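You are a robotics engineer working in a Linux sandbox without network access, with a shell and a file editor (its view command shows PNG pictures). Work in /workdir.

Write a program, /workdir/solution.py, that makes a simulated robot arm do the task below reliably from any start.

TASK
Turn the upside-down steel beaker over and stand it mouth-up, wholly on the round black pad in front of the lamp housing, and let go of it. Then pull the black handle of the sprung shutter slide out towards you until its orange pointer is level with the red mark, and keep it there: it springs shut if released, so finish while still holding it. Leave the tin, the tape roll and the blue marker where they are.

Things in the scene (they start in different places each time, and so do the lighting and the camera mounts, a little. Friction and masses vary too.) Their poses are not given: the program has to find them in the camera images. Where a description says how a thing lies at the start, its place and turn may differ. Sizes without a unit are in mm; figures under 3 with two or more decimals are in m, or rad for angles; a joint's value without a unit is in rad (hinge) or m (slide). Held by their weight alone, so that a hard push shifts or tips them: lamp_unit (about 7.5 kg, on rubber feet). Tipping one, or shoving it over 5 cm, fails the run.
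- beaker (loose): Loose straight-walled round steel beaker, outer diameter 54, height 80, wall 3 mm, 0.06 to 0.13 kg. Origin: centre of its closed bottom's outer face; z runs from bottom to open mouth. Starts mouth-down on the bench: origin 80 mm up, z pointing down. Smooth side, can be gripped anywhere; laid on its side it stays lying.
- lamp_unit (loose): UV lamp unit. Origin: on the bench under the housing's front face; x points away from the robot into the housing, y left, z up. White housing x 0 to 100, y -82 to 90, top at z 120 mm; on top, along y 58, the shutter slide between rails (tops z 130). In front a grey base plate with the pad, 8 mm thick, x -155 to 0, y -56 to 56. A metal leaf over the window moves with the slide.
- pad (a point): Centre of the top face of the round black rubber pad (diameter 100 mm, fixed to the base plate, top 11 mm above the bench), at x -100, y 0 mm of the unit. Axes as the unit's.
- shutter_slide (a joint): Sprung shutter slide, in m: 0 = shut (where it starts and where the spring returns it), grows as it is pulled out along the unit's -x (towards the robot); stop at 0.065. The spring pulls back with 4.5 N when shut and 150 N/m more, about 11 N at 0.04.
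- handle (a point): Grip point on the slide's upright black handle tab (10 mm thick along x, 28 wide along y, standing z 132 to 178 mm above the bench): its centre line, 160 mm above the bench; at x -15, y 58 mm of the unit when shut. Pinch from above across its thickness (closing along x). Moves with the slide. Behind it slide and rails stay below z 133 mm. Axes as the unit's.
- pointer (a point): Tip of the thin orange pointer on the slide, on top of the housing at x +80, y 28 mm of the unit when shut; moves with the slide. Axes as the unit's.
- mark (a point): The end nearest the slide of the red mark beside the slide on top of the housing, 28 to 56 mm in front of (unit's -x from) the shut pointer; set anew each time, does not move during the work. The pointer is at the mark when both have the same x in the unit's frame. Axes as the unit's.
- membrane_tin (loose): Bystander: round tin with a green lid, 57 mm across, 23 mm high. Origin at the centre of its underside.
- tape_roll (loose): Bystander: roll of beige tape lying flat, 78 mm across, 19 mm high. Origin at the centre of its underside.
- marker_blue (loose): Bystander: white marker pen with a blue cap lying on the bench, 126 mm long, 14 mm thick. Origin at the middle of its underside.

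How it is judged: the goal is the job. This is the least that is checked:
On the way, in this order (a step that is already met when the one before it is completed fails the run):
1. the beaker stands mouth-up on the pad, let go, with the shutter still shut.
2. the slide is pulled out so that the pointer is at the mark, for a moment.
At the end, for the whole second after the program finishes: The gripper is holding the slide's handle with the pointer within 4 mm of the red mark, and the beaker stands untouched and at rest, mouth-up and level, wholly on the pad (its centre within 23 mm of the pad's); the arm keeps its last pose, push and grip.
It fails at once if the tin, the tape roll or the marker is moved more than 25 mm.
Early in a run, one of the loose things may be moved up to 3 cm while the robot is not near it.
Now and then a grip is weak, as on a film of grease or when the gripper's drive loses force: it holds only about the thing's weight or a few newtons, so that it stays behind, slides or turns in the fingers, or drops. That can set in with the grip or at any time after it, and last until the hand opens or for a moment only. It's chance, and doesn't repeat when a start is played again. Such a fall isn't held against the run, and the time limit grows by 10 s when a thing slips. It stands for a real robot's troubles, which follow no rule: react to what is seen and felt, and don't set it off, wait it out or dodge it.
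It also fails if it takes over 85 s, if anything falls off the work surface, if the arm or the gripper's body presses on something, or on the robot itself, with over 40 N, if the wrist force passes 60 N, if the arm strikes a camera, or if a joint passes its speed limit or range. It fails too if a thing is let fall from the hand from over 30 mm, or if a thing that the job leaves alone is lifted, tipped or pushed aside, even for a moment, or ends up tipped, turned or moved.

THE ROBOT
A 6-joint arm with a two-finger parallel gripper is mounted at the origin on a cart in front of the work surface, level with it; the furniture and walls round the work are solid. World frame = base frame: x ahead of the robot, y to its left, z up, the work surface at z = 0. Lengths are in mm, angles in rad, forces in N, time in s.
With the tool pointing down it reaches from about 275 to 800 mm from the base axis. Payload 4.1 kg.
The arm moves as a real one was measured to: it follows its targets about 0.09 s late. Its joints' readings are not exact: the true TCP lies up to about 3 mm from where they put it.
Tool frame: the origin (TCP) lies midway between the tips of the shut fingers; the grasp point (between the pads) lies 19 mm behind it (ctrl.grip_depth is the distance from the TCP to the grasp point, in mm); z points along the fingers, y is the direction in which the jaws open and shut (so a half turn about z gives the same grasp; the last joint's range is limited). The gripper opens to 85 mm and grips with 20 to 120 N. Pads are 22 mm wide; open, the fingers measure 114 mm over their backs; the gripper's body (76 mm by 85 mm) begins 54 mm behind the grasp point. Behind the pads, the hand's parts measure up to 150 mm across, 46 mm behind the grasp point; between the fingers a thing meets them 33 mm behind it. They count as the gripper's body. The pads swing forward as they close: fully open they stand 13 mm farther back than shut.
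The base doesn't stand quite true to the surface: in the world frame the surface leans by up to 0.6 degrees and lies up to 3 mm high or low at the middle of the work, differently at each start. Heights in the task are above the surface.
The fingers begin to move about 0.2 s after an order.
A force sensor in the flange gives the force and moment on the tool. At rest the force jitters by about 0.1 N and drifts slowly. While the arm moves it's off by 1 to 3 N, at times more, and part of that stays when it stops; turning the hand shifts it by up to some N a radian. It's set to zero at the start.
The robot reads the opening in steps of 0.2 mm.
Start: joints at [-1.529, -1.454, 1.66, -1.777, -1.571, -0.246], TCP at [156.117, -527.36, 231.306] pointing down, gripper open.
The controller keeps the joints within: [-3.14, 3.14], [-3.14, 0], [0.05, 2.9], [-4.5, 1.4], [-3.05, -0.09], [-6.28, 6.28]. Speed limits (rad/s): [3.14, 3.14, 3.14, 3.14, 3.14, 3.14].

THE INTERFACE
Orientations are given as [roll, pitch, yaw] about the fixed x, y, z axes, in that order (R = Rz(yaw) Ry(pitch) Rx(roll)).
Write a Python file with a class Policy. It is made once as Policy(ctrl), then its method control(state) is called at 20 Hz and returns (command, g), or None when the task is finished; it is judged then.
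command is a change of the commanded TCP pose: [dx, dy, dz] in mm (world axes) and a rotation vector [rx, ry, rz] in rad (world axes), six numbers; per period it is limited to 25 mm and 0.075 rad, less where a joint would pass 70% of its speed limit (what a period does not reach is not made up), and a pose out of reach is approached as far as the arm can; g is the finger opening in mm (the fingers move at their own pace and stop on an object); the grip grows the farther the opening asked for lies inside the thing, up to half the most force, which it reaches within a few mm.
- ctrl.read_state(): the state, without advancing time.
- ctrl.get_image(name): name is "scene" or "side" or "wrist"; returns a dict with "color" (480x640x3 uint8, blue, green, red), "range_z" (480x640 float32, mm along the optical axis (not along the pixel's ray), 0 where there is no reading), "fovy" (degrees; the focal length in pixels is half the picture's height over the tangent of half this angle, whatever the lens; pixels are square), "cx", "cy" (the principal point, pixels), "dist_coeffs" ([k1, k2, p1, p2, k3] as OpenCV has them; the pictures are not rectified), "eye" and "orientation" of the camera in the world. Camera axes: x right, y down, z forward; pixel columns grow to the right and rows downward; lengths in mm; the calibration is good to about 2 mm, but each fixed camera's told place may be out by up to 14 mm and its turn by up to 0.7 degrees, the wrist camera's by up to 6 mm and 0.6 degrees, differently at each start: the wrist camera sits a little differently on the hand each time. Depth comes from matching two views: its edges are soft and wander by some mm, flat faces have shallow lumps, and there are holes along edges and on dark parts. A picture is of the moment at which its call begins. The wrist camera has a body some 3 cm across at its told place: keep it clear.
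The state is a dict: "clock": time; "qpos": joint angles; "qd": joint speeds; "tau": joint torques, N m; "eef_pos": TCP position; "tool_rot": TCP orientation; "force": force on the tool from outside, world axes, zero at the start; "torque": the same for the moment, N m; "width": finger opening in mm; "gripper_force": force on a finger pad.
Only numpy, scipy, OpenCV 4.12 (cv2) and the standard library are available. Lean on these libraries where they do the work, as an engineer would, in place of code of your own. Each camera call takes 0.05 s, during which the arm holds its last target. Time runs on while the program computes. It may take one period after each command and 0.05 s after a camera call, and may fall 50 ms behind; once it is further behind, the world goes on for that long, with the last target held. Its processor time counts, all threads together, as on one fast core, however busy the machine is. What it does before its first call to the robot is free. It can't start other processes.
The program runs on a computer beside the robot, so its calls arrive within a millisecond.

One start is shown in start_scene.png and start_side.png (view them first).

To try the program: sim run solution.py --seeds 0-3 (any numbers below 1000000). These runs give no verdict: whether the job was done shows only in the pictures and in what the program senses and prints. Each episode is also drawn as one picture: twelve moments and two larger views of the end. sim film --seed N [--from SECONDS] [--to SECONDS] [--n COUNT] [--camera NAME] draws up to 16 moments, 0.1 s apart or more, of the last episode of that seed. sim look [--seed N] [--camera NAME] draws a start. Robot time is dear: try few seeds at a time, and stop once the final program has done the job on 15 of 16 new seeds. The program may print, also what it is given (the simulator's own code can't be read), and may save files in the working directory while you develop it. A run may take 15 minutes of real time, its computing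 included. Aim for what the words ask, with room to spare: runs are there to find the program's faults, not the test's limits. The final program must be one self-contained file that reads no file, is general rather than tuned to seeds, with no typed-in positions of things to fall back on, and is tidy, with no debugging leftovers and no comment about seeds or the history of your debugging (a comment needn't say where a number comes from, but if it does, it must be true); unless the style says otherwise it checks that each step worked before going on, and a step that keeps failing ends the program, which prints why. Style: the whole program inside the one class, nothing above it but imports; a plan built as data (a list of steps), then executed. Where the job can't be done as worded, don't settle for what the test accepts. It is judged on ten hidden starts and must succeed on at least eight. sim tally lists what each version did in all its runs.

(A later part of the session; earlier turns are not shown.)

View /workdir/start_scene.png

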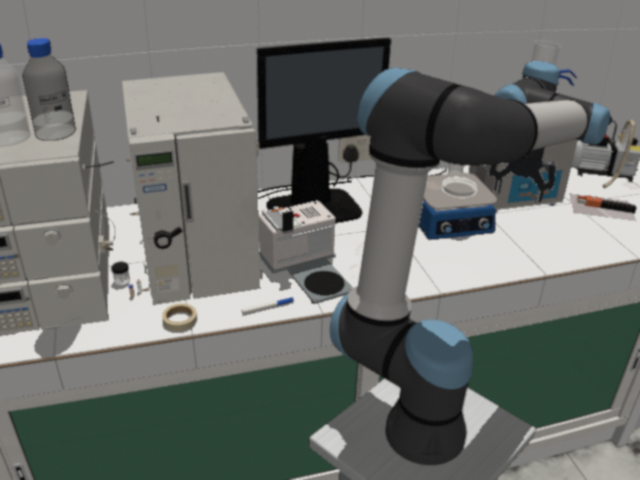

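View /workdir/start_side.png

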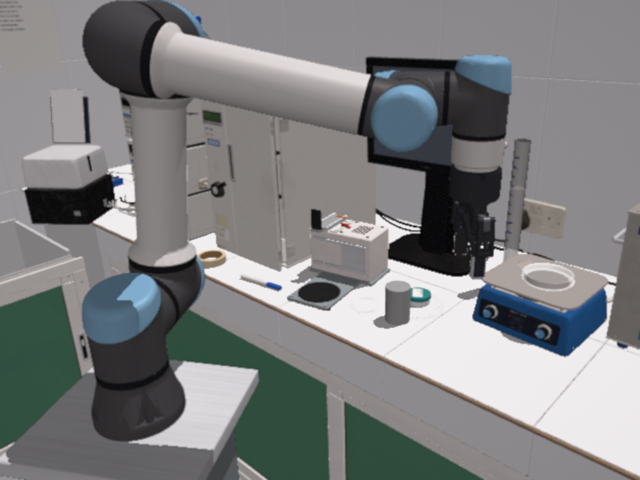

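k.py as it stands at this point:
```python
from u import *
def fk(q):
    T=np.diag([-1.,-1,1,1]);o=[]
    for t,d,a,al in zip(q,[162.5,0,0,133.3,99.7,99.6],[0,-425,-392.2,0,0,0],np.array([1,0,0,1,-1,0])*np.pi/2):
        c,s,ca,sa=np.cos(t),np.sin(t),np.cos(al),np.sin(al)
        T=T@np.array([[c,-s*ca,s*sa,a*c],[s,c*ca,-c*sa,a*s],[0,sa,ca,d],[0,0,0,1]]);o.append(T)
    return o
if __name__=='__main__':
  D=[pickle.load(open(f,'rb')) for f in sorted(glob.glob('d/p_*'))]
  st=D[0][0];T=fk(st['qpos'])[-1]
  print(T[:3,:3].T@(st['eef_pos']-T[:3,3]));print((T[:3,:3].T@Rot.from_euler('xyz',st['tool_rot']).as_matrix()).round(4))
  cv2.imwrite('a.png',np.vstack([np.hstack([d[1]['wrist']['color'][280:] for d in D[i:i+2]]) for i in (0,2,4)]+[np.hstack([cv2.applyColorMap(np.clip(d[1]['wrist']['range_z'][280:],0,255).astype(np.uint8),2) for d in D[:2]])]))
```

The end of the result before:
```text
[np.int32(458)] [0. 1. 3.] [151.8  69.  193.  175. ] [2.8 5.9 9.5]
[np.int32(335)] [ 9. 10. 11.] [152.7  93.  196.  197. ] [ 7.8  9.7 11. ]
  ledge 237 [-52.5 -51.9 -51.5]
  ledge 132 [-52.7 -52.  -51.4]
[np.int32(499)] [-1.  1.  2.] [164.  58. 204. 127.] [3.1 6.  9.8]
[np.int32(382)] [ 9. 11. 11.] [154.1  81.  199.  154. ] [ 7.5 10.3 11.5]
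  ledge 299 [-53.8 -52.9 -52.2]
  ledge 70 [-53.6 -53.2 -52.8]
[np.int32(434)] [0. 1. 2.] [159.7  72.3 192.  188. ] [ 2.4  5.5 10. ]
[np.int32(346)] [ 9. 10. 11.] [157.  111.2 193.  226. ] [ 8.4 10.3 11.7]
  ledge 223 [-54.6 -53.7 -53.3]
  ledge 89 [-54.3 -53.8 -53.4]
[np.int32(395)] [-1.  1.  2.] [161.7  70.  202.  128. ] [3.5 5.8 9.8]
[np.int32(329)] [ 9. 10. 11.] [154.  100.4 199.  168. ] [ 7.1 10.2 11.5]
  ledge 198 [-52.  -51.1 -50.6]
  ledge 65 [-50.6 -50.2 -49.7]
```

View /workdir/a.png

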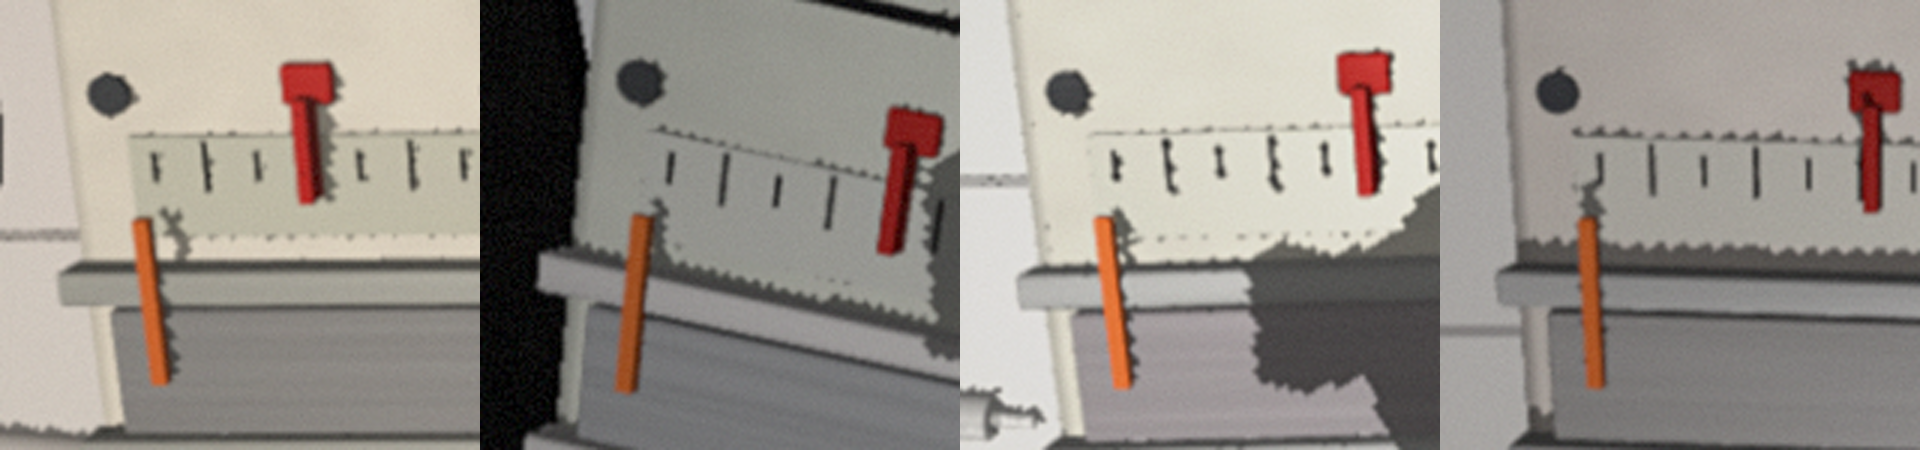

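```bash
cd /workdir; cat > solution.py <<'E'
import cv2
import numpy as np
from scipy import ndimage
from scipy.optimize import least_squares
from scipy.spatial import cKDTree
from scipy.spatial.transform import Rotation


class Policy:
    """Stand the beaker mouth-up on the pad, then hold the shutter at the mark.

    The beaker is turned over in two quarter turns about the jaw axis, with a
    regrasp while it lies on the bench. Lengths are in mm, angles in rad.

    A hand pose is [x, y, z, heading, tilt]: the hold point between the pads, the
    bearing of the camera's side of the hand, and the swing of the fingers from
    straight down towards that bearing. The jaw axis is always level. The beaker's
    "pitch" is the same swing for its mouth: 0 is mouth-down, +-pi is mouth-up.

    Actions are generators that yield one command a period and raise RuntimeError
    when something goes wrong.
    """

    # Beaker and lamp unit; points are in the unit's frame, with the shutter shut.
    RADIUS, HALF_HEIGHT, WALL = 27.0, 40.0, 3.0
    PAD, PAD_RADIUS = np.array([-100.0, 0.0, 11.0]), 50.0
    HANDLE, HANDLE_THICKNESS = np.array([-15.0, 58.0, 160.0]), 10.0
    POINTER = np.array([80.0, 28.0, 132.0])
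    HOUSING_TOP, SLIDE_STOP = 120.0, 65.0
    RED, ORANGE = (-8, 4), (6, 20)  # OpenCV hues

    # Robot.
    SHOULDER_HEIGHT, UPPER_ARM, FOREARM = 162.5, 425.0, 392.2
    WRIST_OFFSET, WRIST_LINK, WRIST_TO_TCP = 133.3, 99.7, 272.9
    HOLD_DEPTH = 16.0  # from the TCP back to the hold point
    OPEN = 85.0

    # Motion; speeds are per control period.
    FAST, SLOW, CREEP = 16.0, 7.0, 0.4
    TURN_SPEED, JOINT_SPEED = 0.065, 0.09
    MAX_TILT = np.radians(60)
    STANDOFF = 95.0
    CARRY_HEIGHT = 64.0  # of the beaker's centre
    BUMP_FORCE, TOUCH_FORCE, FIRM_GRIP = 18.0, 2.5, 15.0

    # Height map of the surroundings.
    MAP_ORIGIN, MAP_SHAPE, CELL = np.array([-200.0, -1000.0]), (240, 400), 5.0

    # ------------------------------------------------------------------ the plan

    def __init__(self, ctrl):
        self.ctrl = ctrl
        self.state = None
        self.pose = None  # commanded hand pose
        self.opening = self.OPEN  # commanded finger opening
        self.carrying = False
        self.rays = {}
        self.camera_shift = np.zeros(3)
        self.bench = np.zeros(3)  # z = a x + b y + c
        self.heights = np.full(self.MAP_SHAPE, np.nan)
        self.furniture = np.full(self.MAP_SHAPE, np.nan)
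        self.obstacles = None
        self.pad = self.unit_yaw = self.travel = None
        self.centre = self.mouth = None  # the beaker's centre and axis
        self.spot = None  # x, y and heading at which the beaker is turned

        # Each step: name, action, recovery after a failure, number of tries.
        self.plan = [
            ("calibrate the wrist camera", self.calibrate, self.settle, 3),
            ("find the work area", self.find_work_area, self.settle, 3),
            ("survey the bench", self.survey, self.settle, 3),
            ("lay the beaker on its side", self.lay_beaker, self.recover_beaker, 4),
            ("locate the pad", self.locate_unit, self.settle, 3),
            ("stand the beaker on the pad", self.stand_beaker, self.recover_beaker, 5),
            ("read the mark", self.read_mark, self.settle, 3),
            ("hold the pointer at the mark", self.open_shutter, self.recover_handle, 4),
        ]
        self.commands = self.execute(self.plan)

    def control(self, state):
        self.state = state
        return next(self.commands, None)

    def execute(self, plan):
        self.pose = self.measured_pose()
        for name, action, recovery, tries in plan:
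            for attempt in range(tries):
                try:
                    if attempt:
                        yield from recovery()
                    yield from action()
                except RuntimeError as fault:
                    self.report(f"could not {name}: {fault}")
                else:
                    self.report(f"done: {name}")
                    break
            else:
                self.report(f"giving up after {tries} tries to {name}")
                return

    def report(self, text):
        print(f"{self.state['clock']:5.1f} s  {text}")

    # ------------------------------------------------------------ steps: looking

    def calibrate(self):
        """Correct the wrist camera's place from where it sees the open finger pads."""
        yield from self.wait(1)
        pad_side, pad_root = 11.0, -51.0
        view = self.view("wrist")
        x, y, z = self.to_tool(view["points"][view["valid"]]).T
        corners = []
        for side in (1, -1):
            pad = (abs(x) < 25) & (abs(y * side - 45) < 15) & (abs(z + 32) < 10)
            self.require(pad.sum() > 200, "a finger pad is not in view")
            edge = np.percentile(x[pad], 85)
            face = np.median(y[pad & (abs(x - edge + 10) < 5)])
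            root = (abs(x - edge + 4) < 2.5) & (abs(y - face - 3 * side) < 1.5)
            root &= abs(z - pad_root) < 9
            corners.append([edge, face, np.median(z[root]) if root.sum() > 10 else pad_root])
        shift = [pad_side, 0.0, pad_root] - np.mean(corners, axis=0)
        self.require(np.linalg.norm(shift) < 12, "the fingers are not where they should be")
        self.camera_shift = shift

    def find_work_area(self):
        """Get the tall furniture and a rough place of the pad from the fixed cameras."""
        yield from self.wait(1)
        views = [self.view("scene"), self.view("side")]
        points = np.vstack([v["points"][::2, ::2][v["smooth"][::2, ::2]] for v in views])
        points = points[(points[:, 2] > 210) & (np.hypot(*points[:, :2].T) > 350)]
        centres, radii = self.robot_spheres(self.pose[None], self.OPEN)
        distance, nearest = cKDTree(centres[0]).query(points)
        points = points[distance > radii[nearest] + 110]
        crowded = cKDTree(points).query(points, k=[8])[0][:, 0] < 20
        self.furniture = self.rasterise(points[crowded])

        score, pad = max((self.find_pad(v, np.zeros(2), 850, 2.5) for v in views),
                         key=lambda found: found[0])
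        self.require(score > 0.35, "the pad is not in view")
        self.pad = np.r_[pad, self.PAD[2]]
        self.unit_yaw = np.arctan2(pad[1], pad[0])

    def survey(self):
        """Map the bench with the wrist camera and find the beaker on it."""
        self.remember(self.look())
        for across in (-260, -90, 60):
            yield from self.overlook(self.from_unit([-50, across, 0]), 300)
            view = self.look()
            if not self.find_beaker(view):
                self.remember(view)
            elif across > -100:
                break
        self.require(self.centre is not None, "no beaker in sight")
        yield from self.locate_unit()
        yield from self.locate_beaker()

    def locate_unit(self):
        """Get the unit's pose from the pad and the shut pointer, seen from above."""
        yield from self.overlook(self.from_unit([-35, 40, 0]), 255)
        view = self.look()
        score, pad = self.find_pad(view, self.pad[:2], 130, 1.0)
        self.require(score > 0.25, "the pad's outline is not in view")
        self.pad = np.r_[pad, self.bench_z(pad) + self.PAD[2]]
        tip = self.find_tip(view, self.ORANGE, -1)
        seen, known = tip[:2] - pad, (self.POINTER - self.PAD)[:2]
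        self.require(abs(np.linalg.norm(seen) - np.linalg.norm(known)) < 6,
                     "pad and pointer do not fit the unit")
        self.unit_yaw = np.arctan2(seen[1], seen[0]) - np.arctan2(known[1], known[0])
        self.remember(view)
        return view

    def locate_beaker(self):
        """Find the beaker from above; if it is lying, also look at one of its ends."""
        for height in (200, 320):
            yield from self.overlook(self.centre, height)
            if self.find_beaker(self.look()):
                return
            if self.mouth is not None and self.posture() == "lying":
                bearing = np.arctan2(self.mouth[1], self.mouth[0])
                yield from self.travel_to(
                    self.backed_off(np.r_[self.centre, self.near(bearing + turn), tilt], 140)
                    for turn in (0, np.pi) for tilt in np.radians([-30, 55]))
                if self.find_beaker(self.look()):
                    return
        raise RuntimeError("the beaker is not in view")

    def read_mark(self):
        view = yield from self.locate_unit()
        self.travel = self.pointer_gap(view)
        self.require(22 < self.travel < 62, "the mark is outside the slide's range")

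    # --------------------------------------------------------- steps: the beaker

    def lay_beaker(self):
        if self.posture() == "down":
            yield from self.move_beaker(turn=True)
            self.require(self.posture() != "down", "the beaker is still mouth-down")

    def stand_beaker(self):
        yield from self.lay_beaker()
        if self.posture() == "lying" and self.choose(self.grasp_routes(turn=True)) is None:
            yield from self.move_beaker(turn=False)
        if not self.beaker_in_place():
            yield from self.move_beaker(turn=self.posture() != "up")
        self.require(self.beaker_in_place(), "the beaker is not mouth-up in the pad's middle")

    def beaker_in_place(self):
        return self.mouth[2] > 0.98 and np.linalg.norm((self.centre - self.pad)[:2]) < 14

    def posture(self):
        return "up" if self.mouth[2] > 0.7 else "down" if self.mouth[2] < -0.7 else "lying"

    def move_beaker(self, turn):
        """Pick the beaker up, give it a quarter turn if asked, and put it down again:
        on the pad if it is then mouth-up, otherwise on the open bench."""
        self.spot = self.find_turning_spot()
        swing = yield from self.pick(turn)
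        if self.posture() != "up":
            x, y, heading = self.spot
            place = np.array([x, y, self.bench_z([x, y]) + self.CARRY_HEIGHT])
            yield from self.carry(place, heading + np.array([0, np.pi]), self.level_tilt())
            if turn:
                yield from self.carry(place - [0, 0, 6 * (self.posture() == "down")],
                                      [self.pose[3]], self.level_tilt() + swing)
        if self.posture() == "up":
            place = self.pad + [0, 0, self.CARRY_HEIGHT - self.PAD[2]]
            headings = self.pose[3] + np.radians(np.arange(-180, 180, 15))
            yield from self.carry(place, headings, self.level_tilt())
        yield from self.put_down()
        if not self.find_beaker(self.look()):
            yield from self.locate_beaker()

    def pick(self, turn):
        """Grasp and lift the beaker; return the swing that turns it towards mouth-up."""
        for _ in range(3):
            route = self.choose(self.grasp_routes(turn))
            self.require(route is not None, "there is no room to grasp the beaker")
            if np.linalg.norm(route[-2][:3] - self.pose[:3]) < 12:
                break
            yield from self.move(*route[:-1])
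            self.find_beaker(self.look())
        yield from self.move(*route[:-1])
        yield from self.move(route[-1], speed=self.SLOW)
        yield from self.grip(2 * self.RADIUS)
        self.carrying = True
        rise = max(self.bench_z(self.centre) + self.CARRY_HEIGHT - 6 - self.centre[2], 14)
        yield from self.carry(self.centre + [0, 0, rise], [self.pose[3]], self.pose[4], False)
        return -np.sign(self.pose[4]) * np.pi / 2

    def grasp_routes(self, turn):
        """Ways to grasp the beaker, as (cost, waypoints)."""
        if self.posture() == "lying":
            headings = np.arctan2(self.mouth[1], self.mouth[0]) + np.array([0, np.pi])
        else:
            headings = self.pose[3] + np.radians(np.arange(-180, 180, 15))
        tilts = {45: 0, 35: 2, 55: 2} if turn else {0: 0, 20: 0.5, 40: 1}
        for heading in map(self.near, headings):
            pitch = self.pitch(heading)
            detour = abs(np.sin(heading - self.spot[2])) if turn else 0
            for degrees, cost in tilts.items():
                for tilt in np.radians(sorted({degrees, -degrees})):
                    if turn and self.posture() == "lying" and tilt * pitch > 0:
                        continue
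                    # Hold it as near its middle as the room between the fingers allows.
                    along, across = np.cos(pitch - tilt), abs(np.sin(pitch - tilt))
                    depth = (34 - self.RADIUS * max(across, 0.3)) / max(abs(along), 0.01)
                    shift = np.sign(along) * max(self.HALF_HEIGHT - depth, 0)
                    grasp = np.r_[self.centre - shift * self.mouth, heading, tilt]
                    for extra, way in self.ways_to(self.backed_off(grasp, self.STANDOFF)):
                        yield cost + detour + extra, way + [grasp]

    def carry(self, place, headings, tilt, check_room=True):
        """Bring the held beaker's centre to a place and check that it has not slipped."""
        self.require(abs(tilt) < self.MAX_TILT + 0.1, "the beaker sits askew in the fingers")
        axes = self.axes(self.pose)
        offset, mouth = (self.centre - self.pose[:3]) @ axes, self.mouth @ axes
        routes = []
        for heading in headings:
            goal = np.r_[place, self.near(heading), tilt]
            goal[:3] -= self.axes(goal) @ offset
            hop = np.array([0, 0, 30, 0, 0])
            routes += [(0, [goal]), (3, [self.pose + hop, goal + hop, goal])]
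        route = self.choose(routes, (offset, mouth)) if check_room else routes[0][1]
        self.require(route is not None, "there is no room to carry the beaker")
        try:
            yield from self.move(*route, speed=self.SLOW)
        finally:
            axes = self.axes(self.pose)
            self.centre, self.mouth = self.pose[:3] + axes @ offset, axes @ mouth
        self.require(self.find_held_beaker(), "the beaker is no longer in the hand")
        self.require(np.linalg.norm(self.centre - place) < 12 and self.mouth @ axes @ mouth > 0.97,
                     "the beaker slipped in the fingers")

    def level_tilt(self):
        """The hand's tilt that makes the held beaker exactly upright or exactly level."""
        lean = (self.pitch(self.pose[3]) + np.pi / 4) % (np.pi / 2) - np.pi / 4
        return self.pose[4] - lean

    def put_down(self):
        """Level the held beaker, lower it until it touches, let go and back away."""
        offset = (self.centre - self.pose[:3]) @ self.axes(self.pose)
        x, y, _ = self.to_unit(self.centre)
        floor = self.pad[2] if x > -185 and abs(y) < 85 else self.bench_z(self.centre)
        rest = floor + (self.RADIUS if self.posture() == "lying" else self.HALF_HEIGHT)
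        tilt = np.clip(self.level_tilt(), -self.MAX_TILT, self.MAX_TILT)
        goal = np.r_[self.centre[:2], rest + 6, self.pose[3], tilt]
        goal[:3] -= self.axes(goal) @ offset
        self.carrying = False
        yield from self.move(goal, speed=self.SLOW / 2)
        yield from self.touch_down(13)
        yield from self.let_go()

    def let_go(self):
        self.carrying = False
        yield from self.set_opening(self.OPEN)
        yield from self.move(self.backed_off(self.pose, self.STANDOFF))

    def recover_beaker(self):
        """Empty the hand as gently as possible and see how the beaker lies now."""
        self.carrying = False
        yield from self.settle()
        if abs(self.state["width"] - 2 * self.RADIUS) < 6 and self.find_held_beaker():
            yield from self.put_down()
        elif self.pose[2] < 100:
            yield from self.let_go()
        yield from self.locate_beaker()

    # -------------------------------------------------------- steps: the shutter

    def open_shutter(self):
        # Closing a little in front of the handle loads the spring, not the slide's stop.
        slide = 2.5
        self.opening = 45.0
        yield from self.move(self.handle_pose(slide) + [0, 0, 55, 0, 0])
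        yield from self.move(self.handle_pose(slide), speed=self.SLOW)
        yield from self.grip(self.HANDLE_THICKNESS)
        slide, steady = self.travel, 0
        for _ in range(12):
            yield from self.move(self.handle_pose(slide), speed=2.5, force_limit=30)
            self.require(self.holds(self.HANDLE_THICKNESS), "the grip on the handle gave way")
            gap = self.pointer_gap(self.view("wrist"))
            steady = steady + 1 if abs(gap) < 1.0 else 0
            if steady == 2:
                self.report(f"the pointer is {abs(gap):.1f} mm from the mark")
                return
            if not steady:
                slide = np.clip(slide + gap, 0, self.SLIDE_STOP - 3)
        raise RuntimeError("the pointer does not settle at the mark")

    def handle_pose(self, slide):
        hold = self.HANDLE - [slide, 0, self.ctrl.grip_depth - self.HOLD_DEPTH]
        return np.r_[self.from_unit(hold), self.near(self.unit_yaw - np.pi / 2), 0]

    def recover_handle(self):
        """Ease the slide shut, let go of it and measure the unit afresh."""
        if self.opening < self.HANDLE_THICKNESS:
            yield from self.move(self.handle_pose(2.5), speed=4, force_limit=30)
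        yield from self.set_opening(45.0)
        yield from self.move(np.r_[self.pose[:2], 235, self.pose[3:]])
        yield from self.read_mark()

    # ---------------------------------------------------------------- perception

    def view(self, name):
        """A camera picture, with a world point for each pixel."""
        view = dict(self.ctrl.get_image(name))
        depth = view["range_z"]
        rows, columns = depth.shape
        focal = rows / 2 / np.tan(np.radians(view["fovy"]) / 2)
        view["matrix"] = np.array([[focal, 0, view["cx"]], [0, focal, view["cy"]], [0, 0, 1]])
        if name not in self.rays:
            pixels = np.dstack(np.meshgrid(np.arange(columns), np.arange(rows))).astype("f4")
            flat = cv2.undistortPoints(pixels.reshape(-1, 1, 2), view["matrix"],
                                       np.asarray(view["dist_coeffs"]))
            self.rays[name] = np.dstack([flat.reshape(rows, columns, 2), np.ones_like(depth)])
        if name == "wrist":
            view["eye"] = view["eye"] + self.axes(self.pose) @ self.camera_shift
        view["axes"] = Rotation.from_euler("xyz", view["orientation"]).as_matrix()
        view["rays"] = cv2.transform(self.rays[name], view["axes"])
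        view["points"] = view["rays"] * depth[..., None] + np.float32(view["eye"])
        view["valid"] = depth > 0
        step = cv2.morphologyEx(depth, cv2.MORPH_GRADIENT, np.ones((3, 3)))
        view["smooth"] = view["valid"] & (step < 0.02 * depth)
        return view

    def look(self):
        """A wrist view of the bench: refits its plane and keeps the points off the hand."""
        view = self.view("wrist")
        points = view["points"][::2, ::2][view["smooth"][::2, ::2]]
        view["cloud"] = points = points[self.to_tool(points)[:, 2] > 0]
        low = points[abs(points[:, 2]) < 16][::8]
        self.require(len(low) > 100, "the bench is not in view")
        design = np.c_[low[:, :2], np.ones(len(low))]
        plane = self.bench + [0, 0, np.percentile(low[:, 2] - design @ self.bench, 25)]
        for band in (4, 3, 2, 1.5):
            close = abs(low[:, 2] - design @ plane) < band
            plane = np.linalg.lstsq(design[close], low[close, 2], rcond=None)[0]
        self.bench = plane
        return view

    def find_pad(self, view, middle, reach, step):
        """Best dark disc of the pad's size near a place: its score (0 to 1) and centre."""
        ticks = np.arange(-reach, reach + step, step, dtype="f4")
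        grid = np.dstack(np.meshgrid(ticks + middle[0], ticks + middle[1], indexing="ij"))
        points = np.dstack([grid, self.bench_z(grid) + self.PAD[2]])
        local = (points - view["eye"]) @ view["axes"]
        pixels = np.float32((local / np.maximum(local[..., 2:], 1)) @ view["matrix"][:2].T)
        grey = cv2.undistort(cv2.cvtColor(view["color"], cv2.COLOR_BGR2GRAY), view["matrix"],
                             np.asarray(view["dist_coeffs"]))
        plan = cv2.remap(grey, pixels, None, cv2.INTER_LINEAR, borderMode=cv2.BORDER_REPLICATE)
        slope = np.array(np.gradient(cv2.GaussianBlur(np.log(np.float32(plan) + 20), (0, 0), 1)))
        slope /= np.hypot(*slope) + 0.02
        size = int(self.PAD_RADIUS / step) + 4
        spokes = np.mgrid[-size:size + 1, -size:size + 1] * step
        ring = np.exp(-((np.hypot(*spokes) - self.PAD_RADIUS) / step) ** 2)
        kernels = spokes / self.PAD_RADIUS * ring / ring.sum()
        score = sum(cv2.filter2D(s, -1, k) for s, k in zip(slope, kernels))
        best = np.unravel_index(score.argmax(), score.shape)
        return score[best], grid[best].astype(float)

    def find_tip(self, view, hues, side):
        """End (towards side * the unit's y) of a thin coloured bar on top of the housing."""
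        hue, saturation, value = cv2.split(cv2.cvtColor(view["color"], cv2.COLOR_BGR2HSV))
        hue = (hue.astype("i2") + 90) % 180 - 90
        height = view["points"][..., 2] - self.bench_z(view["points"])
        mask = (hue >= hues[0]) & (hue <= hues[1]) & (saturation > 130) & (value > 35)
        mask &= ~view["valid"] | (abs(height - self.POINTER[2]) < 25)
        count, labels, stats, _ = cv2.connectedComponentsWithStats(mask.astype("u1"))
        areas = stats[1:, cv2.CC_STAT_AREA]
        self.require(count > 1 and areas.max() > 60, "the pointer or the mark is not in view")
        top = view["smooth"] & (abs(height - self.HOUSING_TOP) < 5)
        self.require(top.sum() > 500, "the housing's top is not in view")
        level = np.median(view["points"][top, 2]) + self.POINTER[2] - self.HOUSING_TOP
        rays = view["rays"][labels == 1 + areas.argmax()]
        bar = self.to_unit(view["eye"] + rays * (level - view["eye"][2]) / rays[:, 2:])
        end = np.percentile(side * bar[:, 1], 99)
        # The camera also sees the bar's near flank, so go by the far edge of its top.
        far_edge = np.percentile(bar[side * bar[:, 1] > end - 8, 0], 97)
        return self.from_unit([far_edge - 1.3, side * end, bar[0, 2]])

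    def pointer_gap(self, view):
        """How much farther the slide has to come out."""
        pointer, mark = self.find_tip(view, self.ORANGE, -1), self.find_tip(view, self.RED, 1)
        return self.to_unit(pointer)[0] - self.to_unit(mark)[0]

    def find_beaker(self, view):
        """Look for the free beaker; True if it is there and its open end can be told."""
        points = view["cloud"]
        height = points[:, 2] - self.bench_z(points)
        tall = self.rasterise(points[(height > 108) & (height < 190)]) > 0
        tall = ndimage.binary_dilation(ndimage.binary_opening(tall), iterations=4)
        points = points[(height > 29) & (height < 105) & ~tall[self.cells(points)]]
        labels, count = ndimage.label(ndimage.binary_dilation(self.rasterise(points) > 0))
        labels = labels[self.cells(points)]
        fits = []
        for blob in (points[labels == label] for label in range(1, count + 1)):
            if len(blob) < 100:
                continue
            middle, size, _ = cv2.minAreaRect(np.float32(blob[:, :2]))
            if min(size) < 25 or not 45 < max(size) < 110:
                continue
            top = np.percentile(blob[:, 2], 98)
            if top - self.bench_z(middle) > 71:
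                guess = np.r_[middle, top - self.HALF_HEIGHT], np.array([0, 0, 1.0])
            else:
                long_axis = np.linalg.eigh(np.cov(blob[:, :2].T))[1][:, 1]
                guess = np.r_[middle, top - self.RADIUS], np.r_[long_axis, 0]
            share, centre, axis = self.fit_beaker(blob, view["eye"], *guess)
            reach = self.HALF_HEIGHT * abs(axis[2]) + self.RADIUS * np.hypot(*axis[:2])
            if share > 0.7 and -7 < centre[2] - reach - self.bench_z(centre) < 18:
                fits.append((share, centre, axis))
        if not fits:
            return False
        _, self.centre, axis = max(fits, key=lambda fit: fit[0])
        sign = self.open_end(view, self.centre, axis)
        same_end = 1 if self.mouth is None or axis @ self.mouth > 0 else -1
        self.mouth = axis * (sign or same_end)
        self.remember(view)
        return sign != 0

    def find_held_beaker(self):
        """Measure how the beaker sits between the fingers; False if it is not there."""
        view = self.view("wrist")
        points = view["points"][::4, ::4][view["smooth"][::4, ::4]]
        x, y, z = self.to_tool(points).T
        points = points[(abs(y) < 22) & (z > -60) & (np.hypot(x, z + self.HOLD_DEPTH) < 85)
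                        & (points[:, 2] - self.bench_z(points) > 17)]
        if len(points) < 150:
            return False
        best = (0.7, None, None)
        for angle in np.radians([0, -25, 25, -50, 50, -80, 80]):
            turn = Rotation.from_rotvec(angle * self.axes(self.pose)[:, 1])
            centre = self.pose[:3] + turn.apply(self.centre - self.pose[:3])
            fit = self.fit_beaker(points, view["eye"], centre, turn.apply(self.mouth))
            best = max(best, fit, key=lambda found: found[0])
            if best[0] > 0.88:
                break
        if best[1] is None:
            return False
        _, self.centre, axis = best
        self.mouth = axis * (self.open_end(view, self.centre, axis) or 1)
        return True

    def fit_beaker(self, points, eye, centre, axis):
        """Fit the beaker's wall and ends to points: share that fits, centre and axis."""
        points = points[::len(points) // 500 + 1].astype(float)
        sideways = np.linalg.svd(axis[None])[2][1:]

        def unpack(change):
            tipped = axis + change[3:] @ sideways / self.HALF_HEIGHT
            return centre + change[:3], tipped / np.linalg.norm(tipped)

        def distances(change):
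            middle, direction = unpack(change)
            along = (points - middle) @ direction
            radial = points - middle - np.outer(along, direction)
            radius = np.linalg.norm(radial, axis=1)
            # What faces away from the camera can only be seen from inside the beaker.
            wall = self.RADIUS - self.WALL * (np.sum(radial * (eye - points), axis=1) < 0)
            end = self.HALF_HEIGHT - self.WALL * (along * ((eye - points) @ direction) < 0)
            to_wall = np.hypot(radius - wall, np.maximum(abs(along) - self.HALF_HEIGHT, 0))
            to_end = np.hypot(abs(along) - end, np.maximum(radius - self.RADIUS, 0))
            return np.r_[np.minimum(to_wall, to_end), 0.05 * change]

        fit = least_squares(distances, np.zeros(5), loss="soft_l1", x_scale=5, max_nfev=30,
                            ftol=1e-4)
        return np.mean(fit.fun[:-5] < 2.5), *unpack(fit.x)

    def open_end(self, view, centre, axis):
        """1 or -1 for the end of the axis at which the mouth is, 0 if the view can't tell."""
        facing = np.sign((view["eye"] - centre) @ axis)
        sight = centre + facing * self.HALF_HEIGHT * axis - view["eye"]
        if -facing * sight @ axis < 0.25 * np.linalg.norm(sight):
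            return 0
        rays, depth = view["rays"][::2, ::2], view["range_z"][::2, ::2]
        towards = (facing * rays @ axis < -0.1) & (depth > 0)
        rays, depth = rays[towards], depth[towards]
        to_end = (sight @ axis) / (rays @ axis)
        inside = np.linalg.norm(rays * to_end[:, None] - sight, axis=1) < self.RADIUS / 2
        if inside.sum() < 10:
            return 0
        beyond = np.median((depth - to_end)[inside])
        return facing if beyond > 15 else -facing if abs(beyond) < 9 else 0

    # ---------------------------------------------------------- map and planning

    def cells(self, points):
        index = ((points[..., :2] - self.MAP_ORIGIN) / self.CELL).round().astype(int)
        return tuple(np.clip(index, 0, np.array(self.MAP_SHAPE) - 1).T)

    def rasterise(self, points):
        """Greatest height above the bench in each map cell; NaN where there is no point."""
        heights = np.full(self.MAP_SHAPE, -np.inf)
        np.maximum.at(heights, self.cells(points), points[:, 2] - self.bench_z(points))
        return np.where(np.isinf(heights), np.nan, heights)

    def remember(self, view):
        """Enter a wrist view in the height map, leaving the beaker out."""
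        points = view["cloud"]
        if self.centre is not None:
            along = (points - self.centre) @ self.mouth
            radius = np.linalg.norm(np.cross(points - self.centre, self.mouth), axis=1)
            beaker = (abs(along) < self.HALF_HEIGHT + 12) & (radius < self.RADIUS + 12)
            on_plate = abs(self.to_unit(points)[:, 1]) < 56
            points = points.copy()
            points[beaker, 2] = (self.bench_z(points) + on_plate * self.PAD[2])[beaker]
            places = np.moveaxis(np.indices(self.MAP_SHAPE), 0, -1) * self.CELL + self.MAP_ORIGIN
            distance = np.linalg.norm(places - self.centre[:2], axis=-1)
            self.heights[(distance < 85) & (self.heights > 29) & (self.heights < 100)] = 0
            self.heights[distance < self.RADIUS + 8] = 0
        seen = self.rasterise(points[points[:, 2] > -20])
        self.heights = np.where(np.isnan(seen), self.heights, seen)
        self.obstacles = None

    def obstacle_tree(self):
        """Points on the tops and sides of everything that stands on the bench."""
        if self.obstacles is None:
            heights = np.nan_to_num(np.fmax(self.heights, self.furniture))
            foot = ndimage.minimum_filter(heights, 3)
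            layers = []
            while (shell := heights > np.maximum(foot - 1, 5)).any():
                places = np.argwhere(shell) * self.CELL + self.MAP_ORIGIN
                layers.append(np.c_[places, heights[shell] + self.bench_z(places)])
                heights = heights - np.where(heights > 200, 40, 15)
            points = np.vstack(layers)
            self.obstacles = cKDTree(points[np.hypot(*points[:, :2].T) < 950], balanced_tree=False)
        return self.obstacles

    def find_turning_spot(self):
        """Open bench near the beaker, far from the edge, with room to swing the hand."""
        seen = ndimage.binary_fill_holes(ndimage.binary_closing(~np.isnan(self.heights),
                                                                iterations=3))
        free = ndimage.distance_transform_edt(seen & ~(self.heights > 6)) * self.CELL
        cells = np.argwhere(free[::4, ::4] > 55) * 4
        places = cells * self.CELL + self.MAP_ORIGIN
        costs = (np.linalg.norm(places - self.centre[:2], axis=1) / 100
                 - np.minimum(free[tuple(cells.T)], 100) / 12)
        headings = self.unit_yaw + np.radians(np.arange(0, 180, 15))
        best_cost, best = np.inf, None
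        for index in np.argsort(costs)[:12]:
            for heading in headings:
                poses = np.array([[*places[index], 40, self.near(heading + turn), tilt]
                                  for turn in (0, np.pi) for tilt in np.radians([-50, 0, 50])])
                cost = costs[index] + self.crowding(poses) + abs(np.cos(heading - self.unit_yaw))
                if cost < best_cost:
                    best_cost, best = cost, np.r_[places[index], heading]
        self.require(best is not None, "there is no room on the bench to turn the beaker")
        return best

    def ways_to(self, goal):
        """The direct way to a pose and ways over the top, as (cost, waypoints)."""
        height = max(self.pose[2], goal[2], 240)
        up, over = (np.r_[pose[:2], height, pose[3:]] for pose in (self.pose, goal))
        return [(0, [goal]), (0.3, [up, goal]), (0.3, [over, goal]), (0.6, [up, over, goal])]

    def choose(self, routes, load=None):
        """The best of some (cost, waypoints) routes by time and room; None if all are blocked."""
        options = []
        for cost, waypoints in routes:
            legs = abs(np.diff([self.pose, *waypoints], axis=0))
            sizes = np.maximum(np.linalg.norm(legs[:, :3], axis=1) / 200, legs[:, 3:].max(axis=1))
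            options.append((cost + sizes.sum(), sizes, waypoints))
        best_cost, best, at_goal = np.inf, None, {}
        for cost, sizes, waypoints in sorted(options, key=lambda option: option[0]):
            if cost >= best_cost:
                break
            goal = tuple(waypoints[-1])
            if goal not in at_goal:
                at_goal[goal] = self.crowding(np.array([goal]))
            if cost + at_goal[goal] >= best_cost:
                continue
            poses = np.vstack([np.linspace(start, end, int(size * 12) + 2)[1:] for start, end, size
                               in zip([self.pose, *waypoints], waypoints, sizes)])
            cost += max(self.crowding(poses, load), at_goal[goal])
            if cost < best_cost:
                best_cost, best = cost, waypoints
        return best

    def crowding(self, poses, load=None):
        """Cost of passing near things in these poses: 0 with ample room, inf if blocked.
        A load is the held beaker's centre and axis in the hand's frame."""
        joints = self.arm(poses)[0]
        if not np.all((joints > [-3.0, -3.0, 0.3, -4.4, -2.9, -6.1])
                      & (joints < [3.0, -0.1, 2.6, 1.3, -0.25, 6.1])):
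            return np.inf
        centres, radii = self.robot_spheres(poses, 2 * self.RADIUS if load else self.OPEN)
        if np.min(centres[..., 2] - self.bench_z(centres) - radii) < 2:
            return np.inf
        tree = self.obstacle_tree()
        room = np.min(tree.query(centres, distance_upper_bound=95)[0] - radii)
        if load:
            offset, axis = load
            core = offset + np.outer([-18, 0, 18], axis)
            core = poses[:, None, :3] + core @ self.axes(poses).transpose(0, 2, 1)
            if tree.query(core)[0].min() < self.RADIUS + 2:
                return np.inf
        return np.inf if room < 2 else max(30 - room, 0) ** 2 / 150

    def robot_spheres(self, poses, opening):
        """Centres (for each pose) and radii of spheres round the hand, camera and forearm."""
        jaw = opening / 2
        hand = [(0, 0, -100, 44), (0, 0, -140, 44), (0, 0, -180, 46), (0, 0, -225, 50),
                (70, -11, -143, 26)]
        for side in (1, -1):
            hand += [(x, side * (jaw + 4), -16, 7) for x in (-5, 5)]
            hand += [(0, side * (jaw + 6), -34, 12), (0, side * (jaw + 8), -54, 16),
                     (0, side * (jaw + 12), -72, 21), (0, side * 42, -100, 22)]
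        hand = np.array(hand, float)
        centres = self.tcp(poses)[:, None] + hand[:, :3] @ self.axes(poses).transpose(0, 2, 1)
        elbow, *wrists = self.arm(poses)[1]
        links = [*wrists, (wrists[0] + wrists[1]) / 2, *np.linspace(elbow, wrists[0], 5)[:-1]]
        return (np.concatenate([centres, np.stack(links, axis=1)], axis=1),
                np.r_[hand[:, 3], np.full(len(links), 62.0)])

    def arm(self, poses):
        """Inverse kinematics, elbow up: joint angles, and places of elbow and wrist joints."""
        axes, up = self.axes(poses), np.array([0, 0, 1.0])
        tool_x, tool_y, tool_z = np.moveaxis(axes, 2, 0)
        third = self.tcp(poses) - self.WRIST_TO_TCP * tool_z
        distance = np.maximum(np.hypot(third[:, 0], third[:, 1]), self.WRIST_OFFSET)
        pan = np.arctan2(third[:, 1], third[:, 0]) - np.arcsin(self.WRIST_OFFSET / distance)
        out = np.c_[np.cos(pan), np.sin(pan), np.zeros_like(pan)]
        left = np.cross(up, out)
        link = np.cross(tool_z, left)
        link /= np.linalg.norm(link, axis=1, keepdims=True)
        second = third - self.WRIST_LINK * link
        first = second - self.WRIST_OFFSET * left
        reach, rise = np.sum(first * out, axis=1), first[:, 2] - self.SHOULDER_HEIGHT
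        a, b = self.UPPER_ARM, self.FOREARM
        bend = np.arccos(np.clip((reach**2 + rise**2 - a**2 - b**2) / (2 * a * b), -1, 1))
        lift = np.arctan2(rise, reach) + np.arctan2(b * np.sin(bend), a + b * np.cos(bend))
        elbow = a * np.cos(lift)[:, None] * out
        elbow[:, 2] = self.SHOULDER_HEIGHT + a * np.sin(lift)
        nod = lift - bend - np.pi / 2 - np.arcsin(link[:, 2])
        swing = -np.arccos(np.sum(tool_z * left, axis=1))
        roll = np.arctan2(-np.sum(link * tool_y, axis=1), np.sum(link * tool_x, axis=1))
        roll += 2 * np.pi * np.round((pan - poses[:, 3] - roll) / (2 * np.pi))
        return np.c_[pan, -lift, bend, nod, swing, roll], (elbow, first, second, third)

    # -------------------------------------------------------------------- motion

    def overlook(self, place, height):
        """Point the hand straight down from above a place."""
        heading = self.near(self.unit_yaw - np.pi / 2)
        for rise in (0, 60, 120):
            route = self.choose(self.ways_to(np.r_[place[:2], height + rise, heading, 0]))
            if route is not None:
                return (yield from self.move(*route))
        raise RuntimeError("there is no room to look from above")

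    def travel_to(self, goals):
        route = self.choose(way for goal in goals for way in self.ways_to(goal))
        self.require(route is not None, "the way is blocked")
        yield from self.move(*route)

    def move(self, *waypoints, speed=FAST, force_limit=BUMP_FORCE):
        """Move smoothly through poses; stop at a bump or if the carried beaker comes loose."""
        rest_force = np.array(self.state["force"])
        for goal in waypoints:
            start = self.pose
            samples = np.linspace(start, goal, 11)
            periods = 10 * max(
                np.linalg.norm(np.diff(self.tcp(samples), axis=0), axis=1).max() / speed,
                np.linalg.norm(samples[1, 3:] - start[3:]) / self.TURN_SPEED,
                abs(np.diff(self.arm(samples)[0], axis=0)).max() / self.JOINT_SPEED)
            ramp = np.hanning(int(np.clip(4 * np.sqrt(periods), 3, 11)))
            profile = np.convolve(np.ones(int(periods) + 1), ramp)
            for share in np.cumsum(profile) / profile.sum():
                yield self.command(start + share * (goal - start))
                if np.linalg.norm(self.state["force"] - rest_force) > force_limit:
                    yield from self.recoil(start)
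                    raise RuntimeError("the hand bumped into something")
                if self.carrying and not self.holds(2 * self.RADIUS):
                    raise RuntimeError("the grip on the beaker gave way")
        yield from self.settle()

    def recoil(self, start):
        """Go back a few mm from where the hand is, towards where it came from."""
        here = self.measured_pose()
        way = start - here
        size = max(np.linalg.norm(way[:3]) / 5, np.linalg.norm(way[3:]) / 0.04, 1)
        for pose in np.linspace(self.pose, here + way / size, 4)[1:]:
            yield self.command(pose)
        yield from self.settle()

    def touch_down(self, limit):
        """Creep downwards until the load is felt to rest on something."""
        rest_force = self.state["force"][2]
        for _ in range(int(limit / self.CREEP)):
            yield self.command(self.pose - [0, 0, self.CREEP, 0, 0])
            if self.state["force"][2] - rest_force > self.TOUCH_FORCE:
                yield self.command(self.measured_pose())
                return
        self.report("felt no touch on setting the beaker down")

    def grip(self, size):
        """Close quickly to near a thing's size, then gently onto it."""
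        for self.opening in [size + 8] * 3 + list(np.linspace(size + 8, size - 10, 8)):
            yield self.command(self.pose)
        yield from self.wait(8)
        self.require(self.holds(size), f"no firm grip ({self.state['width']:.0f} mm, "
                                       f"{self.state['gripper_force']:.0f} N)")

    def holds(self, size):
        return abs(self.state["width"] - size) < 5 and self.state["gripper_force"] > self.FIRM_GRIP

    def set_opening(self, opening):
        self.opening = opening
        for _ in range(20):
            yield self.command(self.pose)
            if abs(self.state["width"] - opening) < 3:
                return

    def settle(self):
        yield from self.wait(4)

    def wait(self, periods):
        for _ in range(periods):
            yield self.command(self.pose)

    def command(self, pose):
        turn = Rotation.from_matrix(self.axes(pose) @ self.axes(self.pose).T).as_rotvec()
        shift = self.tcp(pose) - self.tcp(self.pose)
        self.pose = pose
        return np.r_[shift, turn], float(self.opening)

    # ------------------------------------------------------------------ geometry

    @staticmethod
    def require(condition, complaint):
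        if not condition:
            raise RuntimeError(complaint)

    @staticmethod
    def axes(pose):
        heading, tilt = pose[..., 3], pose[..., 4]
        angles = np.stack([np.full_like(tilt, np.pi), -tilt, heading], axis=-1)
        return Rotation.from_euler("xyz", angles).as_matrix()

    def tcp(self, pose):
        return pose[..., :3] + self.HOLD_DEPTH * self.axes(pose)[..., 2]

    def measured_pose(self):
        _, pitch, yaw = self.state["tool_rot"]
        heading = yaw if self.pose is None else np.unwrap([self.pose[3], yaw])[1]
        return self.backed_off(np.r_[self.state["eef_pos"], heading, -pitch], self.HOLD_DEPTH)

    def backed_off(self, pose, distance):
        return np.r_[pose[:3] - distance * self.axes(pose)[:, 2], pose[3:]]

    def near(self, heading):
        """The same heading, by the shortest turn that the last joint has room for."""
        options = heading + 2 * np.pi * np.arange(-2, 3)
        options = options[abs(self.state["qpos"][0] - options) < 5.3]
        return options[abs(options - self.pose[3]).argmin()]

    def pitch(self, heading):
        return np.arctan2(self.mouth[:2] @ [np.cos(heading), np.sin(heading)], -self.mouth[2])

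    def bench_z(self, place):
        return np.asarray(place)[..., :2] @ self.bench[:2] + self.bench[2]

    def to_tool(self, points):
        return (points - self.tcp(self.pose)) @ self.axes(self.pose)

    def to_unit(self, points):
        return Rotation.from_euler("z", -self.unit_yaw).apply(points - self.pad) + self.PAD

    def from_unit(self, point):
        return Rotation.from_euler("z", self.unit_yaw).apply(point - self.PAD) + self.pad
E
cat > hooks.py <<'E'

import pickle, time
np.set_printoptions(precision=2,suppress=True,linewidth=200)
Base=Policy
class Policy(Base):
    V=True
    def control(s,st):
        if not hasattr(s,'log'): s.log=[];s.frames=[]
        r=Base.control(s,st);s.log.append((st,s.pose,s.opening))
        if r is None or (st['clock']>83 and not hasattr(s,'dumped')):
            s.dumped=1
            n='d/r_%d.pkl'%int(abs(s.frames[1][2]['eye'][0])*1000);print(n)
            pickle.dump((s.log,s.frames,s.heights,s.furniture),open(n,'wb'))
        return r
    def view(s,name):
        v=Base.view(s,name);s.frames.append((s.state['clock'],s.pose,{k:v[k] for k in('color','range_z','fovy','cx','cy','dist_coeffs','eye','orientation')}));return v
    def dbg(s,t):
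        if s.V: s.report('    '+t)
    def find_pad(s,*a):
        r=Base.find_pad(s,*a);s.dbg(f'pad {r[0]:.2f} {r[1]}');return r
    def fit_beaker(s,p,*a):
        r=Base.fit_beaker(s,p,*a);s.fits=getattr(s,'fits',[])+[(len(p),round(float(r[0]),2))];return r
    def find_beaker(s,v):
        s.fits=[];r=Base.find_beaker(s,v);s.dbg(f'beaker {r} {s.fits} {s.centre} {s.mouth} bz {0 if s.centre is None else s.bench_z(s.centre):.1f}');return r
    def find_held_beaker(s):
        s.fits=[];c,m=s.centre,s.mouth;r=Base.find_held_beaker(s);s.dbg(f'held {r} {s.fits} d {(s.centre-c)@s.axes(s.pose)} ang {np.degrees(np.arccos(min(1,m@s.mouth))):.1f} pose {s.pose} w {s.state["width"]:.1f} F {s.state["gripper_force"]:.0f}');return r
    def pointer_gap(s,v):
        r=Base.pointer_gap(s,v);s.dbg(f'gap {r:.2f} yaw {s.unit_yaw:.3f} F {s.state["force"]} w {s.state["width"]:.1f} {s.state["gripper_force"]:.0f}');return r
    def find_turning_spot(s):
        t=time.process_time();r=Base.find_turning_spot(s);s.dbg(f'spot {r} cpu {time.process_time()-t:.2f}');return r
    def choose(s,*a):
        t=time.process_time();r=Base.choose(s,*a);t=time.process_time()-t
        if r is None or t>.3 or len(r)>1:s.dbg(f'choose {r and (len(r),r[-1])} cpu {t:.2f}')
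        return r
    def touch_down(s,l):
        z=s.pose[2];yield from Base.touch_down(s,l);s.dbg(f'touch after {z-s.pose[2]:.1f}')
E
cat > dev.sh <<'E'
cat solution.py hooks.py > dev.py; sim run dev.py --seeds $1
E
cat > off.py <<'E'
from k import *
exec(open('solution.py').read()+open('hooks.py').read())
for f in sorted(glob.glob('d/q_*')):
    d=pickle.load(open(f,'rb'))
    class C:
        grip_depth=18.7
        def get_image(s,n): return d[s.i][1][n]
    c=C();p=Policy(c);p.frames=[]
    def at(i): c.i=i;p.state=d[i][0];p.pose=p.measured_pose()
    at(0);list(p.calibrate());t=time.time();list(p.find_work_area());print(p.camera_shift,time.time()-t)
    for i in range(5):
        at(i);print(abs(p.arm(p.pose[None])[0]-p.state['qpos']).max());t=time.time();v=p.look()
        if not p.find_beaker(v):p.remember(v)
        print('t',time.time()-t)
    p.overlook=lambda *a:iter(())
    list(p.read_mark());p.spot=p.find_turning_spot();p.choose(p.grasp_routes(True))
h=np.fmax(p.heights,p.furniture);a=cv2.applyColorMap(np.clip(np.sqrt(np.nan_to_num(h).clip(0))*11+20,0,255).astype('u1'),cv2.COLORMAP_TURBO);a[np.isnan(h)]=0
cv2.imwrite('a.png',cv2.resize(a[::-1,::-1],None,fx=3,fy=3,interpolation=0))
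E
python3 off.py
```

View /workdir/a.png

```text
  0.0 s      pad 0.90 [ 435.  -212.5]
  0.0 s      pad 0.90 [ 420.  -242.5]
[1.   5.71 1.09] 0.27032470703125
0.0013113261366485551
Traceback (most recent call last):
  File "/workdir/off.py", line 13, in <module>
    if not p.find_beaker(v):p.remember(v)
           ~~~~~~~~~~~~~^^^
  File "<string>", line 854, in find_beaker
  File "<string>", line 459, in find_beaker
cv2.error: OpenCV(4.12.0) /io/opencv/modules/imgproc/src/convhull.cpp:143: error: (-215:Assertion failed) total >= 0 && (depth == CV_32F || depth == CV_32S) in function 'convexHull'
```

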